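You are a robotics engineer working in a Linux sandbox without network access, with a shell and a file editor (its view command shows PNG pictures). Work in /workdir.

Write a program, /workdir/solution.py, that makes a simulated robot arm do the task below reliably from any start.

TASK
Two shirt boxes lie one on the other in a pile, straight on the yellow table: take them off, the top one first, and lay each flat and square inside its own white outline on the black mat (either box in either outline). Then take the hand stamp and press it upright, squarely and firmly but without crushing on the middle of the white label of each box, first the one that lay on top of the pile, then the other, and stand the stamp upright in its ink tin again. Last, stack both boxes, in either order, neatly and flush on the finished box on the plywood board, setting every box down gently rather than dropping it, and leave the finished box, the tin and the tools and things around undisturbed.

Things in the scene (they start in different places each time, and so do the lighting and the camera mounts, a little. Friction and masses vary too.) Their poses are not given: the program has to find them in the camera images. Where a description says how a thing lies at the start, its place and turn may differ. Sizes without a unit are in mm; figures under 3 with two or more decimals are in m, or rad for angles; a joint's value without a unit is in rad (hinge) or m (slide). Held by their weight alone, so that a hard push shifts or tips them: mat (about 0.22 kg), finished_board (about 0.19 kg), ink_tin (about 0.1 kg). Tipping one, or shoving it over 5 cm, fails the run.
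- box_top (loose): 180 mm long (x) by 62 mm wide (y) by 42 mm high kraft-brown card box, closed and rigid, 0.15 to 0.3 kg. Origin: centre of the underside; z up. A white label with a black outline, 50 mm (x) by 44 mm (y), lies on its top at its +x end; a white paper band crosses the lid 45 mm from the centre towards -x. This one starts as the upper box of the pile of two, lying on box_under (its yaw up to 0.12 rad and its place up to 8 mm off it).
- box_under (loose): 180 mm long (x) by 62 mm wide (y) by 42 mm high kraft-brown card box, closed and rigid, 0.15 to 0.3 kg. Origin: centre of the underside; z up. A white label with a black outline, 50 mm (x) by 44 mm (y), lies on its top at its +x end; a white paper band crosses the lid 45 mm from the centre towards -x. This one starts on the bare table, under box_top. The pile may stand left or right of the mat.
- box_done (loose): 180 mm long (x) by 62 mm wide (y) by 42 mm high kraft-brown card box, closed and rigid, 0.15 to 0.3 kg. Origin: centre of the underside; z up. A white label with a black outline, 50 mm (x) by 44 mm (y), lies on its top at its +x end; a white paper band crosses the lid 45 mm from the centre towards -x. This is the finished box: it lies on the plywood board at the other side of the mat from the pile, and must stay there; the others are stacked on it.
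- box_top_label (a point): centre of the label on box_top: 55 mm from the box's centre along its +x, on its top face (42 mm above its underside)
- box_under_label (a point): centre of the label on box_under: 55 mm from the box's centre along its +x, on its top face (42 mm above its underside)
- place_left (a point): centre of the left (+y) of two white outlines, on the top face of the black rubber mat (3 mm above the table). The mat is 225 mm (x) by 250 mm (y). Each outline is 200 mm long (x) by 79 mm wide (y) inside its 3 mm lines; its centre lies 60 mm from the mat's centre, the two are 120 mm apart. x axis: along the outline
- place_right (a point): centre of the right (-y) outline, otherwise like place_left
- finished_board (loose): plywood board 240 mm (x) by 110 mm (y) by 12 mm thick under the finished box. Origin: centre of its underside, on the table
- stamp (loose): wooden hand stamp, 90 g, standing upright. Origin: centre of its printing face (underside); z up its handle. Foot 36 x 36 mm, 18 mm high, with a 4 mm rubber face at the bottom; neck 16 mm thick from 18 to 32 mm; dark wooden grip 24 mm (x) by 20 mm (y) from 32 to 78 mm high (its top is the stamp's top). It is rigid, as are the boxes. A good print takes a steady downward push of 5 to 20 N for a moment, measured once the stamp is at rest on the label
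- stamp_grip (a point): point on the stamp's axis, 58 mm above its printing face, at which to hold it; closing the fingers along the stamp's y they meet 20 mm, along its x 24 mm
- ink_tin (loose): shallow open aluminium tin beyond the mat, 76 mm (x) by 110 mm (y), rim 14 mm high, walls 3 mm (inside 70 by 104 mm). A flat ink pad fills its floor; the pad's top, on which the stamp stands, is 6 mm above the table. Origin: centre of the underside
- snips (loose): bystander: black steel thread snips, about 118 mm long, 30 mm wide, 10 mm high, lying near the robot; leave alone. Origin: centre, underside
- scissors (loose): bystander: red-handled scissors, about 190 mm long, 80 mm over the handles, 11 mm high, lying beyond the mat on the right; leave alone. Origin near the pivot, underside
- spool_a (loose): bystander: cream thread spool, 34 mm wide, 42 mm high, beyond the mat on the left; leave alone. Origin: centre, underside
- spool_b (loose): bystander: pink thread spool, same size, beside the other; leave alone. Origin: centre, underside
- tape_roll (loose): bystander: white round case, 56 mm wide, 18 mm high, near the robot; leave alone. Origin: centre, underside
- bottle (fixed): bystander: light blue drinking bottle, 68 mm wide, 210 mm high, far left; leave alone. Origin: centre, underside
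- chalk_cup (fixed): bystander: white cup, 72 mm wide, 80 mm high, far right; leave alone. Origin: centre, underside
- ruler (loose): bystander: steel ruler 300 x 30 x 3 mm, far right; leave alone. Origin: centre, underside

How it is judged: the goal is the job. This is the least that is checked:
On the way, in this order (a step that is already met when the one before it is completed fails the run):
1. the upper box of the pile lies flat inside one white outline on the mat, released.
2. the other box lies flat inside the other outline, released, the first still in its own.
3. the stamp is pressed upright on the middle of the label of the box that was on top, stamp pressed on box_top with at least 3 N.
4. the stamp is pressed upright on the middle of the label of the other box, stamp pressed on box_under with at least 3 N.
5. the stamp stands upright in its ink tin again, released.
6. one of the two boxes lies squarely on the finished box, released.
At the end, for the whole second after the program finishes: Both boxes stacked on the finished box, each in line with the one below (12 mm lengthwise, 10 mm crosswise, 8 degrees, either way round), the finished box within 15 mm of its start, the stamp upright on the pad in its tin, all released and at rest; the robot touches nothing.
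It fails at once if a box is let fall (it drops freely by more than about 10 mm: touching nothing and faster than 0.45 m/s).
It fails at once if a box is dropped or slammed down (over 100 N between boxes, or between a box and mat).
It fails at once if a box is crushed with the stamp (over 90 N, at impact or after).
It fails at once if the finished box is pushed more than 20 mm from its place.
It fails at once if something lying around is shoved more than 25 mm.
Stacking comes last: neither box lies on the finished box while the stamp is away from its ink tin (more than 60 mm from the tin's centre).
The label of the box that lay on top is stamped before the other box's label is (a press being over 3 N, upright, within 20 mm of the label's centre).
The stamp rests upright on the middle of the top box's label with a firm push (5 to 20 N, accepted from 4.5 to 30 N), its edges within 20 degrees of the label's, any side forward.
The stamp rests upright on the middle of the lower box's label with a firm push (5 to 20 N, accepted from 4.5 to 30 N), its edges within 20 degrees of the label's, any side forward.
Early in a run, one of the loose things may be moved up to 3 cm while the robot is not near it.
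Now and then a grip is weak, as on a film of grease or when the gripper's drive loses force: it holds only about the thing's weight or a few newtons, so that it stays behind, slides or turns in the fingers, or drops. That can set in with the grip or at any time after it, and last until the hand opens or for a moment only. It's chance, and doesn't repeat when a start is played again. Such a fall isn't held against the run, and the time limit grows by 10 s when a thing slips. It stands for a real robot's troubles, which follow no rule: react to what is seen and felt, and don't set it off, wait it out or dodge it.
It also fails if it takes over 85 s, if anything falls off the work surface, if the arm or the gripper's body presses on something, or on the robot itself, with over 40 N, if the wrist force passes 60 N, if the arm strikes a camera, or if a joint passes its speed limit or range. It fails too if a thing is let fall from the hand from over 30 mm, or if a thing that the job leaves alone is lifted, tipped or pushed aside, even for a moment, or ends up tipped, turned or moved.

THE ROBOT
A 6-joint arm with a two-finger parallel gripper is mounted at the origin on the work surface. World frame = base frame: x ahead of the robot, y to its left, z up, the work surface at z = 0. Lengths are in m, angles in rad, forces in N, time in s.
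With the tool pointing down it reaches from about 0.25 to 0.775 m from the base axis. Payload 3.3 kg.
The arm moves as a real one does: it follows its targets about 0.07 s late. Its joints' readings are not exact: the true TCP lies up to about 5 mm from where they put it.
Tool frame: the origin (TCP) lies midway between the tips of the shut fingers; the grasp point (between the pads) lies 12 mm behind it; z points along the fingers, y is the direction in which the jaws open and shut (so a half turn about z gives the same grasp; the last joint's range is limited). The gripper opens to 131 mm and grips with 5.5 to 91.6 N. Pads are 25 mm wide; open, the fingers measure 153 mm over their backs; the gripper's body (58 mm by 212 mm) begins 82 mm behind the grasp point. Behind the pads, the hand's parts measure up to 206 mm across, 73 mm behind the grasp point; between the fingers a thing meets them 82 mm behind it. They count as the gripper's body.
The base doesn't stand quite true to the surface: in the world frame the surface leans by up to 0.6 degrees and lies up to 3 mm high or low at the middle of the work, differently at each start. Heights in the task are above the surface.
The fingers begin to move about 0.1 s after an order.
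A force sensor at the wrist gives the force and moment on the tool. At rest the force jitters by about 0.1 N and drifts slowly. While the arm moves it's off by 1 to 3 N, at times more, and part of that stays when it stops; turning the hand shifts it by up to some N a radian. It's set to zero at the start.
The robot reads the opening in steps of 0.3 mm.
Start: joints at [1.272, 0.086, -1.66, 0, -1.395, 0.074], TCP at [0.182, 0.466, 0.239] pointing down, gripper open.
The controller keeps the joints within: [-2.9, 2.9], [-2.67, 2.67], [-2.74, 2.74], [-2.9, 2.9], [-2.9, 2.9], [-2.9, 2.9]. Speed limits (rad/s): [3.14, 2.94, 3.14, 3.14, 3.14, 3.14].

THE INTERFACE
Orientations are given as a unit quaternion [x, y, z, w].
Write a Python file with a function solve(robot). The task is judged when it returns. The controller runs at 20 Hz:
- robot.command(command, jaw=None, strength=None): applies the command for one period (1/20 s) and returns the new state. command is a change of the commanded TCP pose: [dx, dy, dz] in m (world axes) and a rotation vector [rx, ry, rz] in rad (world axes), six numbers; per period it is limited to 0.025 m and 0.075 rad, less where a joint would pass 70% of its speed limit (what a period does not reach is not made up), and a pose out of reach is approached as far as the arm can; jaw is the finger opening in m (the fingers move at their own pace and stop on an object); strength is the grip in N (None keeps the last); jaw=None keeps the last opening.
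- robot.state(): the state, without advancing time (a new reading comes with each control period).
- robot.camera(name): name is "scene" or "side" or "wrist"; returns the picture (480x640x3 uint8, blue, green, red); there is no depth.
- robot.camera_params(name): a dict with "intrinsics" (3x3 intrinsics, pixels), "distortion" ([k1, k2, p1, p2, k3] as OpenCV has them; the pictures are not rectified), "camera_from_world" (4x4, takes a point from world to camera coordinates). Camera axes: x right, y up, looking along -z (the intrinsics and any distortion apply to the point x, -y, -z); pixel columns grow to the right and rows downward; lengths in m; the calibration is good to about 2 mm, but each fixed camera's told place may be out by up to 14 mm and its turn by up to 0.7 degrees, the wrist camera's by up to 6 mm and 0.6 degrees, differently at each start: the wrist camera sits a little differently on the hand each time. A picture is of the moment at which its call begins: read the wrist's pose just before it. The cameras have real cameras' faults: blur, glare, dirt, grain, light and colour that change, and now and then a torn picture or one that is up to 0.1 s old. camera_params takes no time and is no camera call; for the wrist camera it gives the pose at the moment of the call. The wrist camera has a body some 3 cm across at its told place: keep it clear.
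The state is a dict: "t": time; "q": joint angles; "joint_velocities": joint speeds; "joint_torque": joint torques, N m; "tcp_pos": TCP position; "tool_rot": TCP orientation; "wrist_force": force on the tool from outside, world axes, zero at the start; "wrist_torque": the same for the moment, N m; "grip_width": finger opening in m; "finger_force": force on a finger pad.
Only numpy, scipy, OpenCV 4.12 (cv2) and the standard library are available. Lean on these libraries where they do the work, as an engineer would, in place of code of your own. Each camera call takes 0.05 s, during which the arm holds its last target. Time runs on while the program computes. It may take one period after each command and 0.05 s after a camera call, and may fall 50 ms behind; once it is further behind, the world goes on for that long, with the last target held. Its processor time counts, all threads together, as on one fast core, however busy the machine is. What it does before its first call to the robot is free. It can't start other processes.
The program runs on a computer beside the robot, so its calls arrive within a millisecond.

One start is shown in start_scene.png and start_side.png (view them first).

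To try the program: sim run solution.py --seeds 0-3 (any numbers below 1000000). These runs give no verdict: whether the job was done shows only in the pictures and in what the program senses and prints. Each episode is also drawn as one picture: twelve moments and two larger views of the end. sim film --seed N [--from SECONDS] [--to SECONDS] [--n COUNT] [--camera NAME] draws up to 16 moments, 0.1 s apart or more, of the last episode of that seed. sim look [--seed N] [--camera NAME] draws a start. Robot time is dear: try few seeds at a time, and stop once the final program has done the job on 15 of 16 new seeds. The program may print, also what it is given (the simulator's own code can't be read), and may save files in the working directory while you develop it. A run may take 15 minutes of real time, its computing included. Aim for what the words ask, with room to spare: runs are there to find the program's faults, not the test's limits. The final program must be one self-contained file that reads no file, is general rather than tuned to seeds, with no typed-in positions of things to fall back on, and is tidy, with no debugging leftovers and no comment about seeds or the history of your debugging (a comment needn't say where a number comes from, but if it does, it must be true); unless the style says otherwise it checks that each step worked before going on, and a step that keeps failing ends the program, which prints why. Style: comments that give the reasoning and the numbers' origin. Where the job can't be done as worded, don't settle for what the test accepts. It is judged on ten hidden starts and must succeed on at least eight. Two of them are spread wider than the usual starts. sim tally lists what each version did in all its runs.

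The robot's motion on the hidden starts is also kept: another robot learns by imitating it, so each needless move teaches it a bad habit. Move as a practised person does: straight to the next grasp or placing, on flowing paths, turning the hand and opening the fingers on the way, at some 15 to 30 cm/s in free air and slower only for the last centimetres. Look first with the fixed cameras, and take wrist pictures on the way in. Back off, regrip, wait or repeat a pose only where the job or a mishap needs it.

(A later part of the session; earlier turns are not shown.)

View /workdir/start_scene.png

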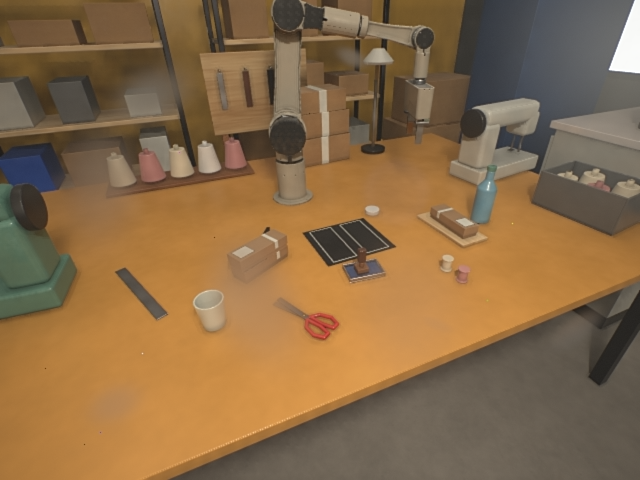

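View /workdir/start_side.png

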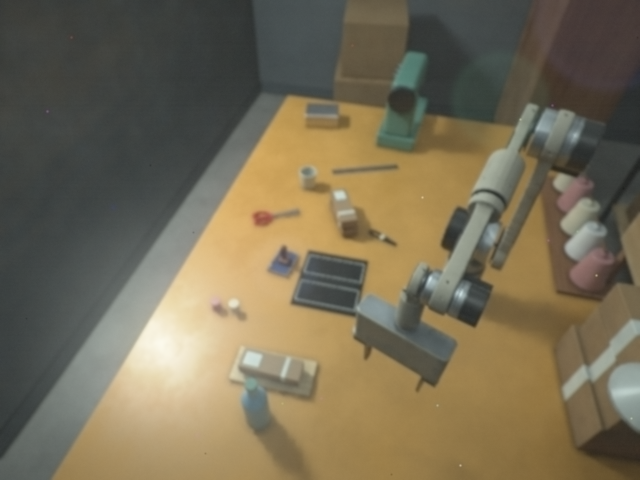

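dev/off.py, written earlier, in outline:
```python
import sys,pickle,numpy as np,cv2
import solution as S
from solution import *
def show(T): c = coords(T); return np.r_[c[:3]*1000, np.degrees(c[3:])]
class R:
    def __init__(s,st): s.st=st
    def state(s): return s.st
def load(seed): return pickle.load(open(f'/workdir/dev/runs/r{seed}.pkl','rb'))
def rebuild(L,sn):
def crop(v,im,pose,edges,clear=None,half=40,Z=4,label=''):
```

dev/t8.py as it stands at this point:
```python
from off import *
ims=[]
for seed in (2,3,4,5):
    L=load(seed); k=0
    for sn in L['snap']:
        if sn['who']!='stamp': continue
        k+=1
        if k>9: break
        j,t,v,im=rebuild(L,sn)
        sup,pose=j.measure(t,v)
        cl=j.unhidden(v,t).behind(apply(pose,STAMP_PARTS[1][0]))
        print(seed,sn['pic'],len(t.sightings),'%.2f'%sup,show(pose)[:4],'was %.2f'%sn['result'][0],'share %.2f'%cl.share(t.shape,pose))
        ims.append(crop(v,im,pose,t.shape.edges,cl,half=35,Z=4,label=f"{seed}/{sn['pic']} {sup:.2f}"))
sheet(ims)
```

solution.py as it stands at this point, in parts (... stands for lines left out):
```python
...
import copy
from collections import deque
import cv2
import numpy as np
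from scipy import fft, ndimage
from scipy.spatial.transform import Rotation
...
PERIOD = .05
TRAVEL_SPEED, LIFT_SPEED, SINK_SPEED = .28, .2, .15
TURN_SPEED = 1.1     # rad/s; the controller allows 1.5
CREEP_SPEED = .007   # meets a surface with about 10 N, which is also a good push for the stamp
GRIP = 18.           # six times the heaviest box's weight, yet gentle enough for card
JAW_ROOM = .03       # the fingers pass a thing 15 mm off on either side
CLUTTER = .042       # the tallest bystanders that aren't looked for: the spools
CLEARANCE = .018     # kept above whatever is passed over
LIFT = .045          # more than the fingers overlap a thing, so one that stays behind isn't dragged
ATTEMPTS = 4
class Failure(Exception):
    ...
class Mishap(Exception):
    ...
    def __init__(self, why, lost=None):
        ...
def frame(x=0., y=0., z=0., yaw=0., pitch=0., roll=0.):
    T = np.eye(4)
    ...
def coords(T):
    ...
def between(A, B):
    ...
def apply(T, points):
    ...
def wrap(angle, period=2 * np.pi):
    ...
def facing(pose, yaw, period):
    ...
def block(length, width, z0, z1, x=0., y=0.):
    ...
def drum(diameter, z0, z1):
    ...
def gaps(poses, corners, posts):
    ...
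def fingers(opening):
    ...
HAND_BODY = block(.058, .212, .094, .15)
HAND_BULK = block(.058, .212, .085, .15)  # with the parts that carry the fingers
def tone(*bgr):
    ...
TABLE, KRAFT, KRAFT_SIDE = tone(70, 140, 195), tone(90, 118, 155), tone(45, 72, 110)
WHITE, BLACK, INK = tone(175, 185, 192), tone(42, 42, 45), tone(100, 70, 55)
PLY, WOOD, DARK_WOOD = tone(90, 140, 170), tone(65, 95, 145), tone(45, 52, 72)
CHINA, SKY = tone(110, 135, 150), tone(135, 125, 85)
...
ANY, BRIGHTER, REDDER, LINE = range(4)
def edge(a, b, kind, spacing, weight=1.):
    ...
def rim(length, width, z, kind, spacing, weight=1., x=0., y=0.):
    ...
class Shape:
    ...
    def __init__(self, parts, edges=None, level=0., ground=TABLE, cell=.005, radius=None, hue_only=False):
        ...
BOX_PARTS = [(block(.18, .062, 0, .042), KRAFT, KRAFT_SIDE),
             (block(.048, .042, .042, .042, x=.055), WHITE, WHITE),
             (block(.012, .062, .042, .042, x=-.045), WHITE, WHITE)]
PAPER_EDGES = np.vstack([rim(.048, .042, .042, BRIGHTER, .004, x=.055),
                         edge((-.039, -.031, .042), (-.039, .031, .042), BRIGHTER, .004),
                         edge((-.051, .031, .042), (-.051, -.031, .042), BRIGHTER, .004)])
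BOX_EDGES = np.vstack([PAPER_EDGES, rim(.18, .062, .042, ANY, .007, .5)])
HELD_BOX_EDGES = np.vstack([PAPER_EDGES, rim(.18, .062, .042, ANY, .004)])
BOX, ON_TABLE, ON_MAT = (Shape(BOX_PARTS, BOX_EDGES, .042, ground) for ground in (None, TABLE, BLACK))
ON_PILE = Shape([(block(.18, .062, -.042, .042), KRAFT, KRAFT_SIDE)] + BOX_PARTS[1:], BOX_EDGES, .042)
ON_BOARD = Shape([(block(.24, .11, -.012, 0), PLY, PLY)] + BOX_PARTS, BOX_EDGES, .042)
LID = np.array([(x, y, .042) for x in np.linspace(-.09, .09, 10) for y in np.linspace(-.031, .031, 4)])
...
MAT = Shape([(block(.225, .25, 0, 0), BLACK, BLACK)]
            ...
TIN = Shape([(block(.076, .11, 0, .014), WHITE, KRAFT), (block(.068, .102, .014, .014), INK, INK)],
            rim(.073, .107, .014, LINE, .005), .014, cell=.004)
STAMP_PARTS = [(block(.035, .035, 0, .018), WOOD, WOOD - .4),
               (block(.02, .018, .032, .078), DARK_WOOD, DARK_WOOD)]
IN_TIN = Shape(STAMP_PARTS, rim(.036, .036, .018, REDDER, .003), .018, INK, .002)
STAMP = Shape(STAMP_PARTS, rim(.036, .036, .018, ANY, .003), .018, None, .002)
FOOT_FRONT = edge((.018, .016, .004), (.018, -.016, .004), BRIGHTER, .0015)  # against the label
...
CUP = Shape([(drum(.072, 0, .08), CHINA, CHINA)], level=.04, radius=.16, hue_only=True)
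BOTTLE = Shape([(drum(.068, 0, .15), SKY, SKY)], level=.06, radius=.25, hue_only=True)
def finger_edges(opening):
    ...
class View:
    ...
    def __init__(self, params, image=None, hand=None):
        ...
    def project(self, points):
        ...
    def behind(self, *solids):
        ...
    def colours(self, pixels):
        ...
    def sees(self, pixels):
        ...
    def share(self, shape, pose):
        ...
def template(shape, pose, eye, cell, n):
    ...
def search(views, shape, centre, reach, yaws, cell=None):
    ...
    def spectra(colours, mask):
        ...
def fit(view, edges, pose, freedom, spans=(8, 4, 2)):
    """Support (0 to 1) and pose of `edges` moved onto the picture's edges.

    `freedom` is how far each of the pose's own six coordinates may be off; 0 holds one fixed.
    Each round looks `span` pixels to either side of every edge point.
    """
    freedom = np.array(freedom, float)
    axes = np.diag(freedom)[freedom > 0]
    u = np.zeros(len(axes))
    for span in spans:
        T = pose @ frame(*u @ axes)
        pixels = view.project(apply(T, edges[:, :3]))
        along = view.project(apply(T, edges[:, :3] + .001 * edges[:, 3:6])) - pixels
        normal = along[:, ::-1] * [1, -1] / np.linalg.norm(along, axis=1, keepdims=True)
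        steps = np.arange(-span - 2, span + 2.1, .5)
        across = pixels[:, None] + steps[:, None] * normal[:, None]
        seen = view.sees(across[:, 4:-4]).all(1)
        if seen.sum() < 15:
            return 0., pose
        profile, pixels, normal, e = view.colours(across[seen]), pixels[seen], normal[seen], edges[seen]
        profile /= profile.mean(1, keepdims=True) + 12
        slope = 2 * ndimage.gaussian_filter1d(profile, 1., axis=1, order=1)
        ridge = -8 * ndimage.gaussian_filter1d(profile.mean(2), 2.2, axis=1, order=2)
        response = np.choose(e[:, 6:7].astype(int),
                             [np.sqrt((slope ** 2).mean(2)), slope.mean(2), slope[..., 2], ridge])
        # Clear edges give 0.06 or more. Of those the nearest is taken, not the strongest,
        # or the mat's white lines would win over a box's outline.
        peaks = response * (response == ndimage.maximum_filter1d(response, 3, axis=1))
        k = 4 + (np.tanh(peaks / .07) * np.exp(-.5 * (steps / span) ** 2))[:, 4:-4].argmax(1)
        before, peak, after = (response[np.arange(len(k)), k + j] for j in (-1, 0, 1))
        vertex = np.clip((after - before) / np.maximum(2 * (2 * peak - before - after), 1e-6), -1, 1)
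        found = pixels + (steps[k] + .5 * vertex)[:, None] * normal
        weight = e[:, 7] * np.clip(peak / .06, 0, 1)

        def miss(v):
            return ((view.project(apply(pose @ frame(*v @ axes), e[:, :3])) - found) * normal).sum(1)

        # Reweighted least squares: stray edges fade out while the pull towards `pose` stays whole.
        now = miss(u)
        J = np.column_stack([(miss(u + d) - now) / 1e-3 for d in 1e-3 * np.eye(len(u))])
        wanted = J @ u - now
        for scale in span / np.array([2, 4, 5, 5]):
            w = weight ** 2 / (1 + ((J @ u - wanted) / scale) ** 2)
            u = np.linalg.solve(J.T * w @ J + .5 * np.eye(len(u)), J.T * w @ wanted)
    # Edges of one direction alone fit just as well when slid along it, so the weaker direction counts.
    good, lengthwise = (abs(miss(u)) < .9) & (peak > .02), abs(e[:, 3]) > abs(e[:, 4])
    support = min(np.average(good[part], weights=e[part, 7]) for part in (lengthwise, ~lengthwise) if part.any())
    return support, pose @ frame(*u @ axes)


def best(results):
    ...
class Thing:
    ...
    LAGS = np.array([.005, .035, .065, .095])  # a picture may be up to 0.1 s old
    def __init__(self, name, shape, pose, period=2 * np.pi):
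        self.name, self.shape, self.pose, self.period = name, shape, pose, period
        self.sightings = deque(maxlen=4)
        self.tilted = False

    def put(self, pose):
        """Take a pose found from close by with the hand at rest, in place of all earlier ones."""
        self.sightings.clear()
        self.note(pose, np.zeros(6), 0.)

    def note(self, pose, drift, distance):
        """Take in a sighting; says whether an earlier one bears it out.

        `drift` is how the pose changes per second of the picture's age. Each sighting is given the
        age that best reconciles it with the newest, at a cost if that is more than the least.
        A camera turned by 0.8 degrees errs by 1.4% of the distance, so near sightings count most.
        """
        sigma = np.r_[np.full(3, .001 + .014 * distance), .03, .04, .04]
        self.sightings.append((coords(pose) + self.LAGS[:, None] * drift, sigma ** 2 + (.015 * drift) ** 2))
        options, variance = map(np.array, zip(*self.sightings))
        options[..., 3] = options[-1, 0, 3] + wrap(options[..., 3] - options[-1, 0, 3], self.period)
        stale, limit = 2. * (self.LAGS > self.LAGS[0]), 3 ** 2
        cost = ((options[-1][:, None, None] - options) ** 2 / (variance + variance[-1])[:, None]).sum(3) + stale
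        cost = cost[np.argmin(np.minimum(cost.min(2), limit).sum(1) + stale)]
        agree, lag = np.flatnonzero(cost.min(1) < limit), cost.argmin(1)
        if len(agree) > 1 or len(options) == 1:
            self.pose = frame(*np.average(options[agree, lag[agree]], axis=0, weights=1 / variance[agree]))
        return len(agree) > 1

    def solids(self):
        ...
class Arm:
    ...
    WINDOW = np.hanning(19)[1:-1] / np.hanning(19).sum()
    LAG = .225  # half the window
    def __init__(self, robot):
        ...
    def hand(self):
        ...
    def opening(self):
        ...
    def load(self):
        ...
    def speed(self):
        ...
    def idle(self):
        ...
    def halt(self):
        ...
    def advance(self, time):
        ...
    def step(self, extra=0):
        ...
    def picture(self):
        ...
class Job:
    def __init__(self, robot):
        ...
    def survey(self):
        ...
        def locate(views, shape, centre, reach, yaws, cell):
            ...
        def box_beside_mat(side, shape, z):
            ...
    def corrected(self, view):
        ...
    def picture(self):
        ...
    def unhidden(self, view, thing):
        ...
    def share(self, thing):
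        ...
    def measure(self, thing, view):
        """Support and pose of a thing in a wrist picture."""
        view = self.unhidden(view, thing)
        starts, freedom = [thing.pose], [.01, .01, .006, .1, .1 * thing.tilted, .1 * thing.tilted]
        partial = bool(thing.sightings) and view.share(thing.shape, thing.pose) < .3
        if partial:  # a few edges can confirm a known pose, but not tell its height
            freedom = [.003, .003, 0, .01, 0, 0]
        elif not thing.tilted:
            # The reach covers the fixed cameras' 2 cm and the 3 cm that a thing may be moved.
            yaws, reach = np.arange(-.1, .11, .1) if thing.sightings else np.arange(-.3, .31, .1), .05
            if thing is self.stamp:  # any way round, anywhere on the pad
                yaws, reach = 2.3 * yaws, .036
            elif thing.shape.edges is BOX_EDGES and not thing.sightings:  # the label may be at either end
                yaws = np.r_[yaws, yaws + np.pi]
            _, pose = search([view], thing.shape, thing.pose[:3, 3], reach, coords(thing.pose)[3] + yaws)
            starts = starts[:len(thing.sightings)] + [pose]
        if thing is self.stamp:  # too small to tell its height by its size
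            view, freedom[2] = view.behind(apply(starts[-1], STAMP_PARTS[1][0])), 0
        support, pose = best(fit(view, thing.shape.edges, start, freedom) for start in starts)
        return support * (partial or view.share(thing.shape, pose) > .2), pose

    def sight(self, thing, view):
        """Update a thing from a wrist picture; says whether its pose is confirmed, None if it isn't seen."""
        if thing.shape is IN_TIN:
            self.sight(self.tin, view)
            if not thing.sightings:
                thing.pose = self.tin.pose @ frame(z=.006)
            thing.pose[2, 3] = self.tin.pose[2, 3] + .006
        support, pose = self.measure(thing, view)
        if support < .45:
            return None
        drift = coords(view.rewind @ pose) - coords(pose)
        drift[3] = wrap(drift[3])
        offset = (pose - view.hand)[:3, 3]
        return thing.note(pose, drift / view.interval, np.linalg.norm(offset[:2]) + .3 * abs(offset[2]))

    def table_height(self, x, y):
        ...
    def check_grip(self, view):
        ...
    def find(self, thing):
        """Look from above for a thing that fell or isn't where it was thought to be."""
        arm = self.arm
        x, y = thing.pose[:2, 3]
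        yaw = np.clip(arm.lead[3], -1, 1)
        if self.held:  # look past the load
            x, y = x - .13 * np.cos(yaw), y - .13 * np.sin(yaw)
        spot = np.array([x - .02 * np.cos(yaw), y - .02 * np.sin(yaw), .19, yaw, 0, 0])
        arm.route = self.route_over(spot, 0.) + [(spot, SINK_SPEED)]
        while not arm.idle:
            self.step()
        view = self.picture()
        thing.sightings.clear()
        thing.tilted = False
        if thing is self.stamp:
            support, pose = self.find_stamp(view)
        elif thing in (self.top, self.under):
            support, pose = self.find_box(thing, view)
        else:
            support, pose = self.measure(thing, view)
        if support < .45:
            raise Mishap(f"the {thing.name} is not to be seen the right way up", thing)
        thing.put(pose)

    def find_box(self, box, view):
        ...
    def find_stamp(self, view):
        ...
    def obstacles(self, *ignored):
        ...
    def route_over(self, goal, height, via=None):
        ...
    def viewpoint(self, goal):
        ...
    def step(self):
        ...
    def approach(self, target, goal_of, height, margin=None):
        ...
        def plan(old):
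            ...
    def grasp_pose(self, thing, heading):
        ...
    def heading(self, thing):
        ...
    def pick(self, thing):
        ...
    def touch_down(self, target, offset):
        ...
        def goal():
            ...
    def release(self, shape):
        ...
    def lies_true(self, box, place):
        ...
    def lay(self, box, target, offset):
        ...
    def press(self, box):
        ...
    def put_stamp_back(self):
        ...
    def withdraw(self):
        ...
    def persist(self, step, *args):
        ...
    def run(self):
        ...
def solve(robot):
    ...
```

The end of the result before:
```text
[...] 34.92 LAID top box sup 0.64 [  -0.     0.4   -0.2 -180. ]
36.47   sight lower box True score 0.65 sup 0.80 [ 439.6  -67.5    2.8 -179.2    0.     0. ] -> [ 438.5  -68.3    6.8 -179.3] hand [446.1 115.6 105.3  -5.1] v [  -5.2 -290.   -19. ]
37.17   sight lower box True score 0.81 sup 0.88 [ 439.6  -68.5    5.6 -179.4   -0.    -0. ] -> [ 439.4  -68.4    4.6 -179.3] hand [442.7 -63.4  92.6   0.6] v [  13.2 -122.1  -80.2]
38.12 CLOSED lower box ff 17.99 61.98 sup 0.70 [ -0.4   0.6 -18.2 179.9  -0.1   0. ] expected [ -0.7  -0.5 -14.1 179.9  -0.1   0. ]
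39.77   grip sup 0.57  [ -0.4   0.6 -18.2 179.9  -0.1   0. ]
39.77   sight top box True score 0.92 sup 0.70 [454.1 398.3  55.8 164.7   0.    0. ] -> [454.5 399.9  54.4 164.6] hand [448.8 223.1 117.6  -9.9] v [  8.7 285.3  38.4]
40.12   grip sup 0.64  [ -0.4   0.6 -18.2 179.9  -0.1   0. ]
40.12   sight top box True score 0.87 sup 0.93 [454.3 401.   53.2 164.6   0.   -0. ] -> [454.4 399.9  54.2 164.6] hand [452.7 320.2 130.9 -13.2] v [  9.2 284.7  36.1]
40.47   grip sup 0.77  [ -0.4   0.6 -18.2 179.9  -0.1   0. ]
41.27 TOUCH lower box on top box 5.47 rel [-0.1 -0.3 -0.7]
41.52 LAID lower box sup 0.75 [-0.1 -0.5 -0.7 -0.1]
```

```bash
cd /workdir && cp solution.py dev/v4.py && python3 - <<'E'
s=open('solution.py').read()
def rep(a,b,n=1):
    global s
    assert s.count(a)==n,(s.count(a),a)
    s=s.replace(a,b)
# fit: mask the profile instead of dropping the sample
rep('''        seen = view.sees(across[:, 4:-4]).all(1)
        if seen.sum() < 15:''','''        clear = view.sees(across)
        seen = clear[:, abs(steps) < 1.6].all(1)
        if seen.sum() < 15:''')
rep('''        response = np.choose(e[:, 6:7].astype(int),
                             [np.sqrt((slope ** 2).mean(2)), slope.mean(2), slope[..., 2], ridge])
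''','''        kinds = [np.sqrt((slope ** 2).mean(2)), slope.mean(2), (slope[..., 2] - slope[..., 0]) / 2, ridge]
        response = np.choose(e[:, 6:7].astype(int), kinds)
''')
rep('''        peaks = response * (response == ndimage.maximum_filter1d(response, 3, axis=1))''',
    '''        peaks = response * (response == ndimage.maximum_filter1d(response, 3, axis=1)) * clear[seen]''')
rep('''        weight = e[:, 7] * np.clip(peak / .06, 0, 1)
''','''        peak = peak * clear[seen][np.arange(len(k)), k]
        weight = e[:, 7] * np.clip(peak / .06, 0, 1)
''')
# felt height
rep('''        self.tilted = False

    def put(self, pose):
        """Take a pose found from close by with the hand at rest, in place of all earlier ones."""
        self.sightings.clear()
''','''        self.tilted = False
        self.height = None  # once measured from close by, it is better than any sighting's

    def put(self, pose):
        """Take a pose found from close by with the hand at rest, in place of all earlier ones."""
        self.sightings.clear()
        self.height = pose[2, 3]
''')
rep('''weights=1 / variance[agree]))
''','''weights=1 / variance[agree]))
        if self.height is not None:
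            self.pose[2, 3] = self.height
''')
rep('''        if support < .45:
            return None
''','''        if support < .45 or thing.height is not None and abs(pose[2, 3] - thing.height) > .015:
            return None
''')
rep('''        thing.tilted = False
        if thing is self.stamp:''','''        thing.tilted, thing.height = False, None
        if thing is self.stamp:''')
# label at either end
rep('''            elif thing.shape.edges is BOX_EDGES and not thing.sightings:  # the label may be at either end
                yaws = np.r_[yaws, yaws + np.pi]
            _, pose = search([view], thing.shape, thing.pose[:3, 3], reach, coords(thing.pose)[3] + yaws)
            starts = starts[:len(thing.sightings)] + [pose]
        if thing is self.stamp:  # too small to tell its height by its size
            view, freedom[2] = view.behind(apply(starts[-1], STAMP_PARTS[1][0])), 0
        support, pose = best(fit(view, thing.shape.edges, start, freedom) for start in starts)
        return support * (partial or view.share(thing.shape, pose) > .2), pose
''','''            halves = [0, np.pi] if thing.shape.edges is BOX_EDGES and not thing.sightings else [0]
            for half in halves:  # a box's label may be at either end
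                starts.append(search([view], thing.shape, thing.pose[:3, 3], reach,
                                     coords(thing.pose)[3] + half + yaws)[1])
        if thing is self.stamp:  # too small to tell its height by its size
            view, freedom[2] = view.behind(apply(starts[-1], STAMP_PARTS[1][0])), 0
        fits = [fit(view, thing.shape.edges, start, freedom) for start in starts]
        return best((support * (partial or view.share(thing.shape, pose) > .2), pose) for support, pose in fits)
''')
open('solution.py','w').write(s)
E
cat > dev/t9.py <<'E'
from off import *
import time
for seed in map(int,sys.argv[1:]):
    L=load(seed)
    for sn in L['snap']:
        j,t,v,im=rebuild(L,sn)
        t0=time.time(); sup,pose=j.measure(t,v); dt=time.time()-t0
        s0,p0=sn['result']; d=np.linalg.norm((pose-p0)[:3,3])*1000
        if abs(sup-s0)>.15 or d>1.5: print(seed,sn['pic'],sn['who'],len(t.sightings),'%.2f'%sup,show(pose)[:4],'was %.2f'%s0,show(p0)[:4],'prior',show(t.pose)[:4],'%.0f ms'%(dt*1000))
E
cd dev; python3 t9.py 2 3 4 5
```

```text
2 16 mat 2 1.00 [ 511.4 -119.     3.8   -3.7] was 0.00 [ 511.2 -119.     3.8   -3.5] prior [ 511.2 -119.     3.8   -3.5] 5 ms
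2 18 stamp 0 0.40 [697.4 -60.3   6.8 -15.4] was 0.57 [697.7 -61.3   6.8 -18.5] prior [691.9 -60.3   6.8  -3.7] 46 ms
2 21 stamp 2 0.73 [697.8 -61.8   7.4 -15.9] was 0.00 [695.9 -62.1   7.4 -18. ] prior [695.9 -62.1   7.4 -18. ] 31 ms
2 23 top 1 1.00 [514.  -60.2   2.9  -3.3] was 0.00 [514.7 -60.3   2.9  -3.3] prior [514.7 -60.3   2.9  -3.3] 7 ms
2 29 stamp 1 0.64 [692.2 -59.5   7.4  -3.1] was 0.00 [690.9 -59.4   7.3  -3.7] prior [690.9 -59.4   7.4  -3.7] 18 ms
2 30 stamp 1 0.86 [691.1 -59.6   7.2  -3.2] was 0.00 [690.9 -59.4   7.3  -3.7] prior [690.9 -59.4   7.2  -3.7] 22 ms
2 31 stamp 1 1.00 [690.7 -59.9   7.3  -4.2] was 0.00 [690.9 -59.4   7.3  -3.7] prior [690.9 -59.4   7.3  -3.7] 17 ms
2 33 stamp 1 0.88 [690.9 -60.    7.3  87.7] was 0.00 [689.7 -59.    8.   85.8] prior [689.7 -59.    7.3  85.8] 27 ms
2 34 stamp 1 0.94 [691.  -60.    7.8  87.8] was 0.00 [689.7 -59.    8.   85.8] prior [689.7 -59.    7.8  85.8] 30 ms
2 35 stamp 1 1.00 [691.2 -60.2   8.   86.3] was 0.00 [689.7 -59.    8.   85.8] prior [689.7 -59.    8.   85.8] 21 ms
2 37 stamp 1 1.00 [691.1 -60.3   8.   -3.2] was 0.00 [690.2 -59.5   8.2  -4.1] prior [690.2 -59.5   8.   -4.1] 18 ms
2 38 stamp 1 0.93 [691.3 -60.1   8.3  -2.9] was 0.00 [690.2 -59.5   8.2  -4.1] prior [690.2 -59.5   8.3  -4.1] 18 ms
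2 39 stamp 1 0.88 [691.  -60.    8.2  -3.4] was 0.00 [690.2 -59.5   8.2  -4.1] prior [690.2 -59.5   8.2  -4.1] 33 ms
2 41 stamp 1 1.00 [691.3 -60.2   8.3  86.7] was 0.00 [690.1 -59.4   8.5  85.6] prior [690.1 -59.4   8.3  85.6] 31 ms
2 42 stamp 1 0.88 [691.2 -60.    8.8  86.4] was 0.00 [690.1 -59.4   8.5  85.6] prior [690.1 -59.4   8.8  85.6] 34 ms
2 43 stamp 1 1.00 [691.1 -59.9   8.5  87. ] was 0.00 [690.1 -59.4   8.5  85.6] prior [690.1 -59.4   8.5  85.6] 32 ms
3 16 mat 2 1.00 [438.1  -7.7   0.6   0.2] was 0.00 [438.6 -10.    0.6   0.8] prior [438.6 -10.    0.6   0.8] 5 ms
3 18 stamp 0 0.42 [622.5 -25.    5.1  -8. ] was 0.86 [623.7 -26.7   5.1 -12.3] prior [607.1 -25.7   5.1   6.4] 29 ms
3 19 stamp 1 0.83 [622.4 -25.3   5.3  -9.6] was 0.71 [623.4 -28.5   5.3 -12.4] prior [623.7 -26.7   5.3 -12.3] 25 ms
3 24 stamp 1 0.85 [387.7  51.6  46.    1.6] was 0.25 [392.   39.1  46.   -0.3] prior [383.3  49.7  46.    0.5] 25 ms
3 29 under 2 0.80 [ 439.   -69.1    3.1 -179.3] was 0.85 [ 437.4  -67.4   14.7 -179.5] prior [ 439.8  -69.6    1.1 -179.1] 27 ms
3 33 stamp 1 0.86 [620.  -23.2   5.8   7.3] was 0.00 [619.2 -24.1   5.    6.3] prior [619.2 -24.1   5.8   6.3] 27 ms
3 34 stamp 1 0.82 [619.1 -22.9   5.6   6.2] was 0.00 [619.2 -24.1   5.    6.3] prior [619.2 -24.1   5.6   6.3] 18 ms
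4 3 top 0 0.86 [ 465.2 -284.4   42.1 -135.5] was 0.33 [ 464.9 -266.8   52.7   46.3] prior [ 454.  -262.    42.  -135.9] 69 ms
4 17 mat 2 1.00 [497.9 -10.    5.9  -3.4] was 0.00 [498.8 -10.4   5.9  -3.3] prior [498.8 -10.4   5.9  -3.3] 10 ms
4 19 stamp 0 0.47 [659.3  24.    7.   -6.8] was 0.82 [659.7  24.4   7.   -6.1] prior [659.9  24.6   7.   -0.1] 69 ms
4 20 stamp 1 0.31 [659.2  25.1   7.2  -4.4] was 0.76 [659.3  24.7   7.2  -4.7] prior [659.7  24.4   7.2  -6.1] 32 ms
4 21 stamp 2 0.93 [662.5  25.2   5.8  -3.6] was 0.00 [659.6  24.5   5.8  -5.4] prior [659.6  24.5   5.8  -5.4] 41 ms
4 24 top 2 0.91 [499.7  49.4   4.7 177. ] was 0.88 [498.9  50.5  11.3 176.9] prior [500.8  49.5   7.7 177.1] 40 ms
4 29 stamp 1 0.92 [660.9  25.2   6.7   0.7] was 0.00 [659.8  24.6   7.3  -0.1] prior [659.8  24.6   6.7  -0.1] 19 ms
4 30 stamp 1 1.00 [659.9  25.3   7.3  -0.1] was 0.00 [659.8  24.6   7.3  -0.1] prior [659.8  24.6   7.3  -0.1] 20 ms
4 31 stamp 1 0.85 [652.4  26.3   7.3   0.4] was 0.63 [661.6  26.2   7.3  -1.2] prior [659.8  24.6   7.3  -0.1] 19 ms
5 12 under 0 0.64 [ 389.8  390.6    5.8 -144.3] was 0.06 [381.3 375.    1.9  36.2] prior [ 389.4  389.7    3.4 -143.5] 46 ms
5 13 under 0 0.64 [ 388.9  391.     4.6 -144.1] was 0.00 [382.2 374.3   3.7  36. ] prior [ 389.4  389.7    3.4 -143.5] 45 ms
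5 14 under 0 0.65 [ 388.8  391.9    2.3 -143.9] was 0.00 [383.1 374.4   3.6  36.6] prior [ 389.4  389.7    3.4 -143.5] 46 ms
5 15 under 0 0.65 [ 388.7  391.1    2.7 -144. ] was 0.14 [395.6 381.8   3.4  37.4] prior [ 389.4  389.7    3.4 -143.5] 44 ms
5 16 under 0 0.84 [ 388.4  390.8    1.2 -144.1] was 0.14 [393.8 382.1   4.9  36.2] prior [ 389.4  389.7    3.4 -143.5] 42 ms
5 17 under 0 0.84 [ 388.4  390.8    1.4 -144.1] was 0.16 [393.5 382.4   4.8  35.9] prior [ 389.4  389.7    3.4 -143.5] 49 ms
5 18 under 0 0.88 [ 388.4  390.8    1.5 -144.1] was 0.16 [394.  382.1   4.7  36.3] prior [ 389.4  389.7    3.4 -143.5] 53 ms
5 19 under 0 0.81 [ 388.4  390.8    1.4 -144.1] was 0.14 [393.5 382.6   4.6  35.7] prior [ 389.4  389.7    3.4 -143.5] 51 ms
5 25 mat 2 1.00 [494.3  16.7   5.1  -2.5] was 0.00 [494.8  16.8   5.1  -2.2] prior [494.8  16.8   5.1  -2.2] 10 ms
5 27 stamp 0 0.62 [698.5  41.2   6.9  15.4] was 0.71 [701.7  41.5   6.9  15. ] prior [696.7  51.    6.9   2.3] 43 ms
5 29 stamp 2 0.79 [703.8  41.4   7.2  16.9] was 0.00 [700.7  41.4   7.2  15. ] prior [700.7  41.4   7.2  15. ] 18 ms
5 32 top 2 0.90 [490.9 -41.9   3.  177.4] was 0.93 [490.5 -41.9   5.7 177.4] prior [491.6 -41.9   4.4 177.3] 20 ms
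5 37 stamp 1 0.64 [699.4  51.9   7.3   3.4] was 0.00 [696.9  52.3   6.6   2.4] prior [696.9  52.3   7.3   2.4] 19 ms
5 38 stamp 1 0.73 [698.4  51.5   6.7   2.8] was 0.00 [696.9  52.3   6.6   2.4] prior [696.9  52.3   6.7   2.4] 19 ms
5 39 stamp 1 0.75 [698.6  51.    6.6   2.6] was 0.00 [696.9  52.3   6.6   2.4] prior [696.9  52.3   6.6   2.4] 24 ms
```

```bash
cd /workdir && python3 - <<'E'
s=open('solution.py').read()
def rep(a,b,n=1):
    global s
    assert s.count(a)==n,(s.count(a),a)
    s=s.replace(a,b)
rep('''        kinds = [np.sqrt((slope ** 2).mean(2)), slope.mean(2), (slope[..., 2] - slope[..., 0]) / 2, ridge]
        response = np.choose(e[:, 6:7].astype(int), kinds)
''','''        response = np.choose(e[:, 6:7].astype(int),
                             [np.sqrt((slope ** 2).mean(2)), slope.mean(2), slope[..., 2], ridge])
''')
rep('''        peaks = response * (response == ndimage.maximum_filter1d(response, 3, axis=1)) * clear[seen]
        k = 4 + (np.tanh(peaks / .07) * np.exp(-.5 * (steps / span) ** 2))[:, 4:-4].argmax(1)
        before, peak, after = (response[np.arange(len(k)), k + j] for j in (-1, 0, 1))
''','''        peaks = response * (response == ndimage.maximum_filter1d(response, 3, axis=1)) * clear[seen]
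        k = 4 + (np.tanh(peaks / .07) * np.exp(-.5 * (steps / span) ** 2))[:, 4:-4].argmax(1)
        before, peak, after = (a[np.arange(len(k)), k + j] for a, j in ((response, -1), (peaks, 0), (response, 1)))
''')
rep('''        peak = peak * clear[seen][np.arange(len(k)), k]
''','')
open('solution.py','w').write(s)
E
cd dev; python3 t9.py 2 3 4 5 | grep stamp; python3 t8.py >/dev/null
```

```text
2 21 stamp 2 0.93 [696.6 -60.8   7.4 -17.2] was 0.00 [695.9 -62.1   7.4 -18. ] prior [695.9 -62.1   7.4 -18. ] 39 ms
2 29 stamp 1 1.00 [690.8 -58.7   7.4  -4.2] was 0.00 [690.9 -59.4   7.3  -3.7] prior [690.9 -59.4   7.4  -3.7] 19 ms
2 30 stamp 1 1.00 [690.5 -59.1   7.2  -3.8] was 0.00 [690.9 -59.4   7.3  -3.7] prior [690.9 -59.4   7.2  -3.7] 21 ms
2 31 stamp 1 1.00 [690.2 -59.3   7.3  -4. ] was 0.00 [690.9 -59.4   7.3  -3.7] prior [690.9 -59.4   7.3  -3.7] 20 ms
2 33 stamp 1 1.00 [690.1 -59.6   7.3  86.3] was 0.00 [689.7 -59.    8.   85.8] prior [689.7 -59.    7.3  85.8] 26 ms
2 34 stamp 1 1.00 [689.8 -59.2   7.8  86.2] was 0.00 [689.7 -59.    8.   85.8] prior [689.7 -59.    7.8  85.8] 21 ms
2 35 stamp 1 1.00 [690.  -59.3   8.   85.7] was 0.00 [689.7 -59.    8.   85.8] prior [689.7 -59.    8.   85.8] 21 ms
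2 37 stamp 1 1.00 [690.  -59.6   8.   -3.6] was 0.00 [690.2 -59.5   8.2  -4.1] prior [690.2 -59.5   8.   -4.1] 20 ms
2 38 stamp 1 1.00 [690.4 -59.6   8.3  -4. ] was 0.00 [690.2 -59.5   8.2  -4.1] prior [690.2 -59.5   8.3  -4.1] 19 ms
2 39 stamp 1 1.00 [690.  -59.6   8.2  -3.9] was 0.00 [690.2 -59.5   8.2  -4.1] prior [690.2 -59.5   8.2  -4.1] 20 ms
2 41 stamp 1 1.00 [690.  -59.5   8.3  86. ] was 0.00 [690.1 -59.4   8.5  85.6] prior [690.1 -59.4   8.3  85.6] 23 ms
2 42 stamp 1 1.00 [689.9 -59.5   8.8  85.8] was 0.00 [690.1 -59.4   8.5  85.6] prior [690.1 -59.4   8.8  85.6] 19 ms
2 43 stamp 1 1.00 [690.  -59.5   8.5  86.2] was 0.00 [690.1 -59.4   8.5  85.6] prior [690.1 -59.4   8.5  85.6] 22 ms
3 24 stamp 1 0.85 [387.7  51.6  46.    1.6] was 0.25 [392.   39.1  46.   -0.3] prior [383.3  49.7  46.    0.5] 18 ms
3 33 stamp 1 1.00 [618.9 -23.1   5.8   7.2] was 0.00 [619.2 -24.1   5.    6.3] prior [619.2 -24.1   5.8   6.3] 20 ms
3 34 stamp 1 1.00 [618.5 -23.2   5.6   6.9] was 0.00 [619.2 -24.1   5.    6.3] prior [619.2 -24.1   5.6   6.3] 21 ms
4 21 stamp 2 1.00 [661.4  25.3   5.8  -6.5] was 0.00 [659.6  24.5   5.8  -5.4] prior [659.6  24.5   5.8  -5.4] 28 ms
4 29 stamp 1 0.92 [659.9  25.3   6.7  -2.1] was 0.00 [659.8  24.6   7.3  -0.1] prior [659.8  24.6   6.7  -0.1] 19 ms
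4 30 stamp 1 1.00 [659.4  25.1   7.3  -0.5] was 0.00 [659.8  24.6   7.3  -0.1] prior [659.8  24.6   7.3  -0.1] 18 ms
4 31 stamp 1 1.00 [651.5  26.2   7.3  -0.9] was 0.63 [661.6  26.2   7.3  -1.2] prior [659.8  24.6   7.3  -0.1] 19 ms
5 29 stamp 2 1.00 [702.1  41.3   7.2  15.6] was 0.00 [700.7  41.4   7.2  15. ] prior [700.7  41.4   7.2  15. ] 18 ms
5 37 stamp 1 0.86 [698.3  52.4   7.3   1.3] was 0.00 [696.9  52.3   6.6   2.4] prior [696.9  52.3   7.3   2.4] 18 ms
5 38 stamp 1 1.00 [697.7  52.5   6.7   1.6] was 0.00 [696.9  52.3   6.6   2.4] prior [696.9  52.3   6.7   2.4] 19 ms
5 39 stamp 1 0.67 [697.7  51.9   6.6  -0. ] was 0.00 [696.9  52.3   6.6   2.4] prior [696.9  52.3   6.6   2.4] 20 ms
```

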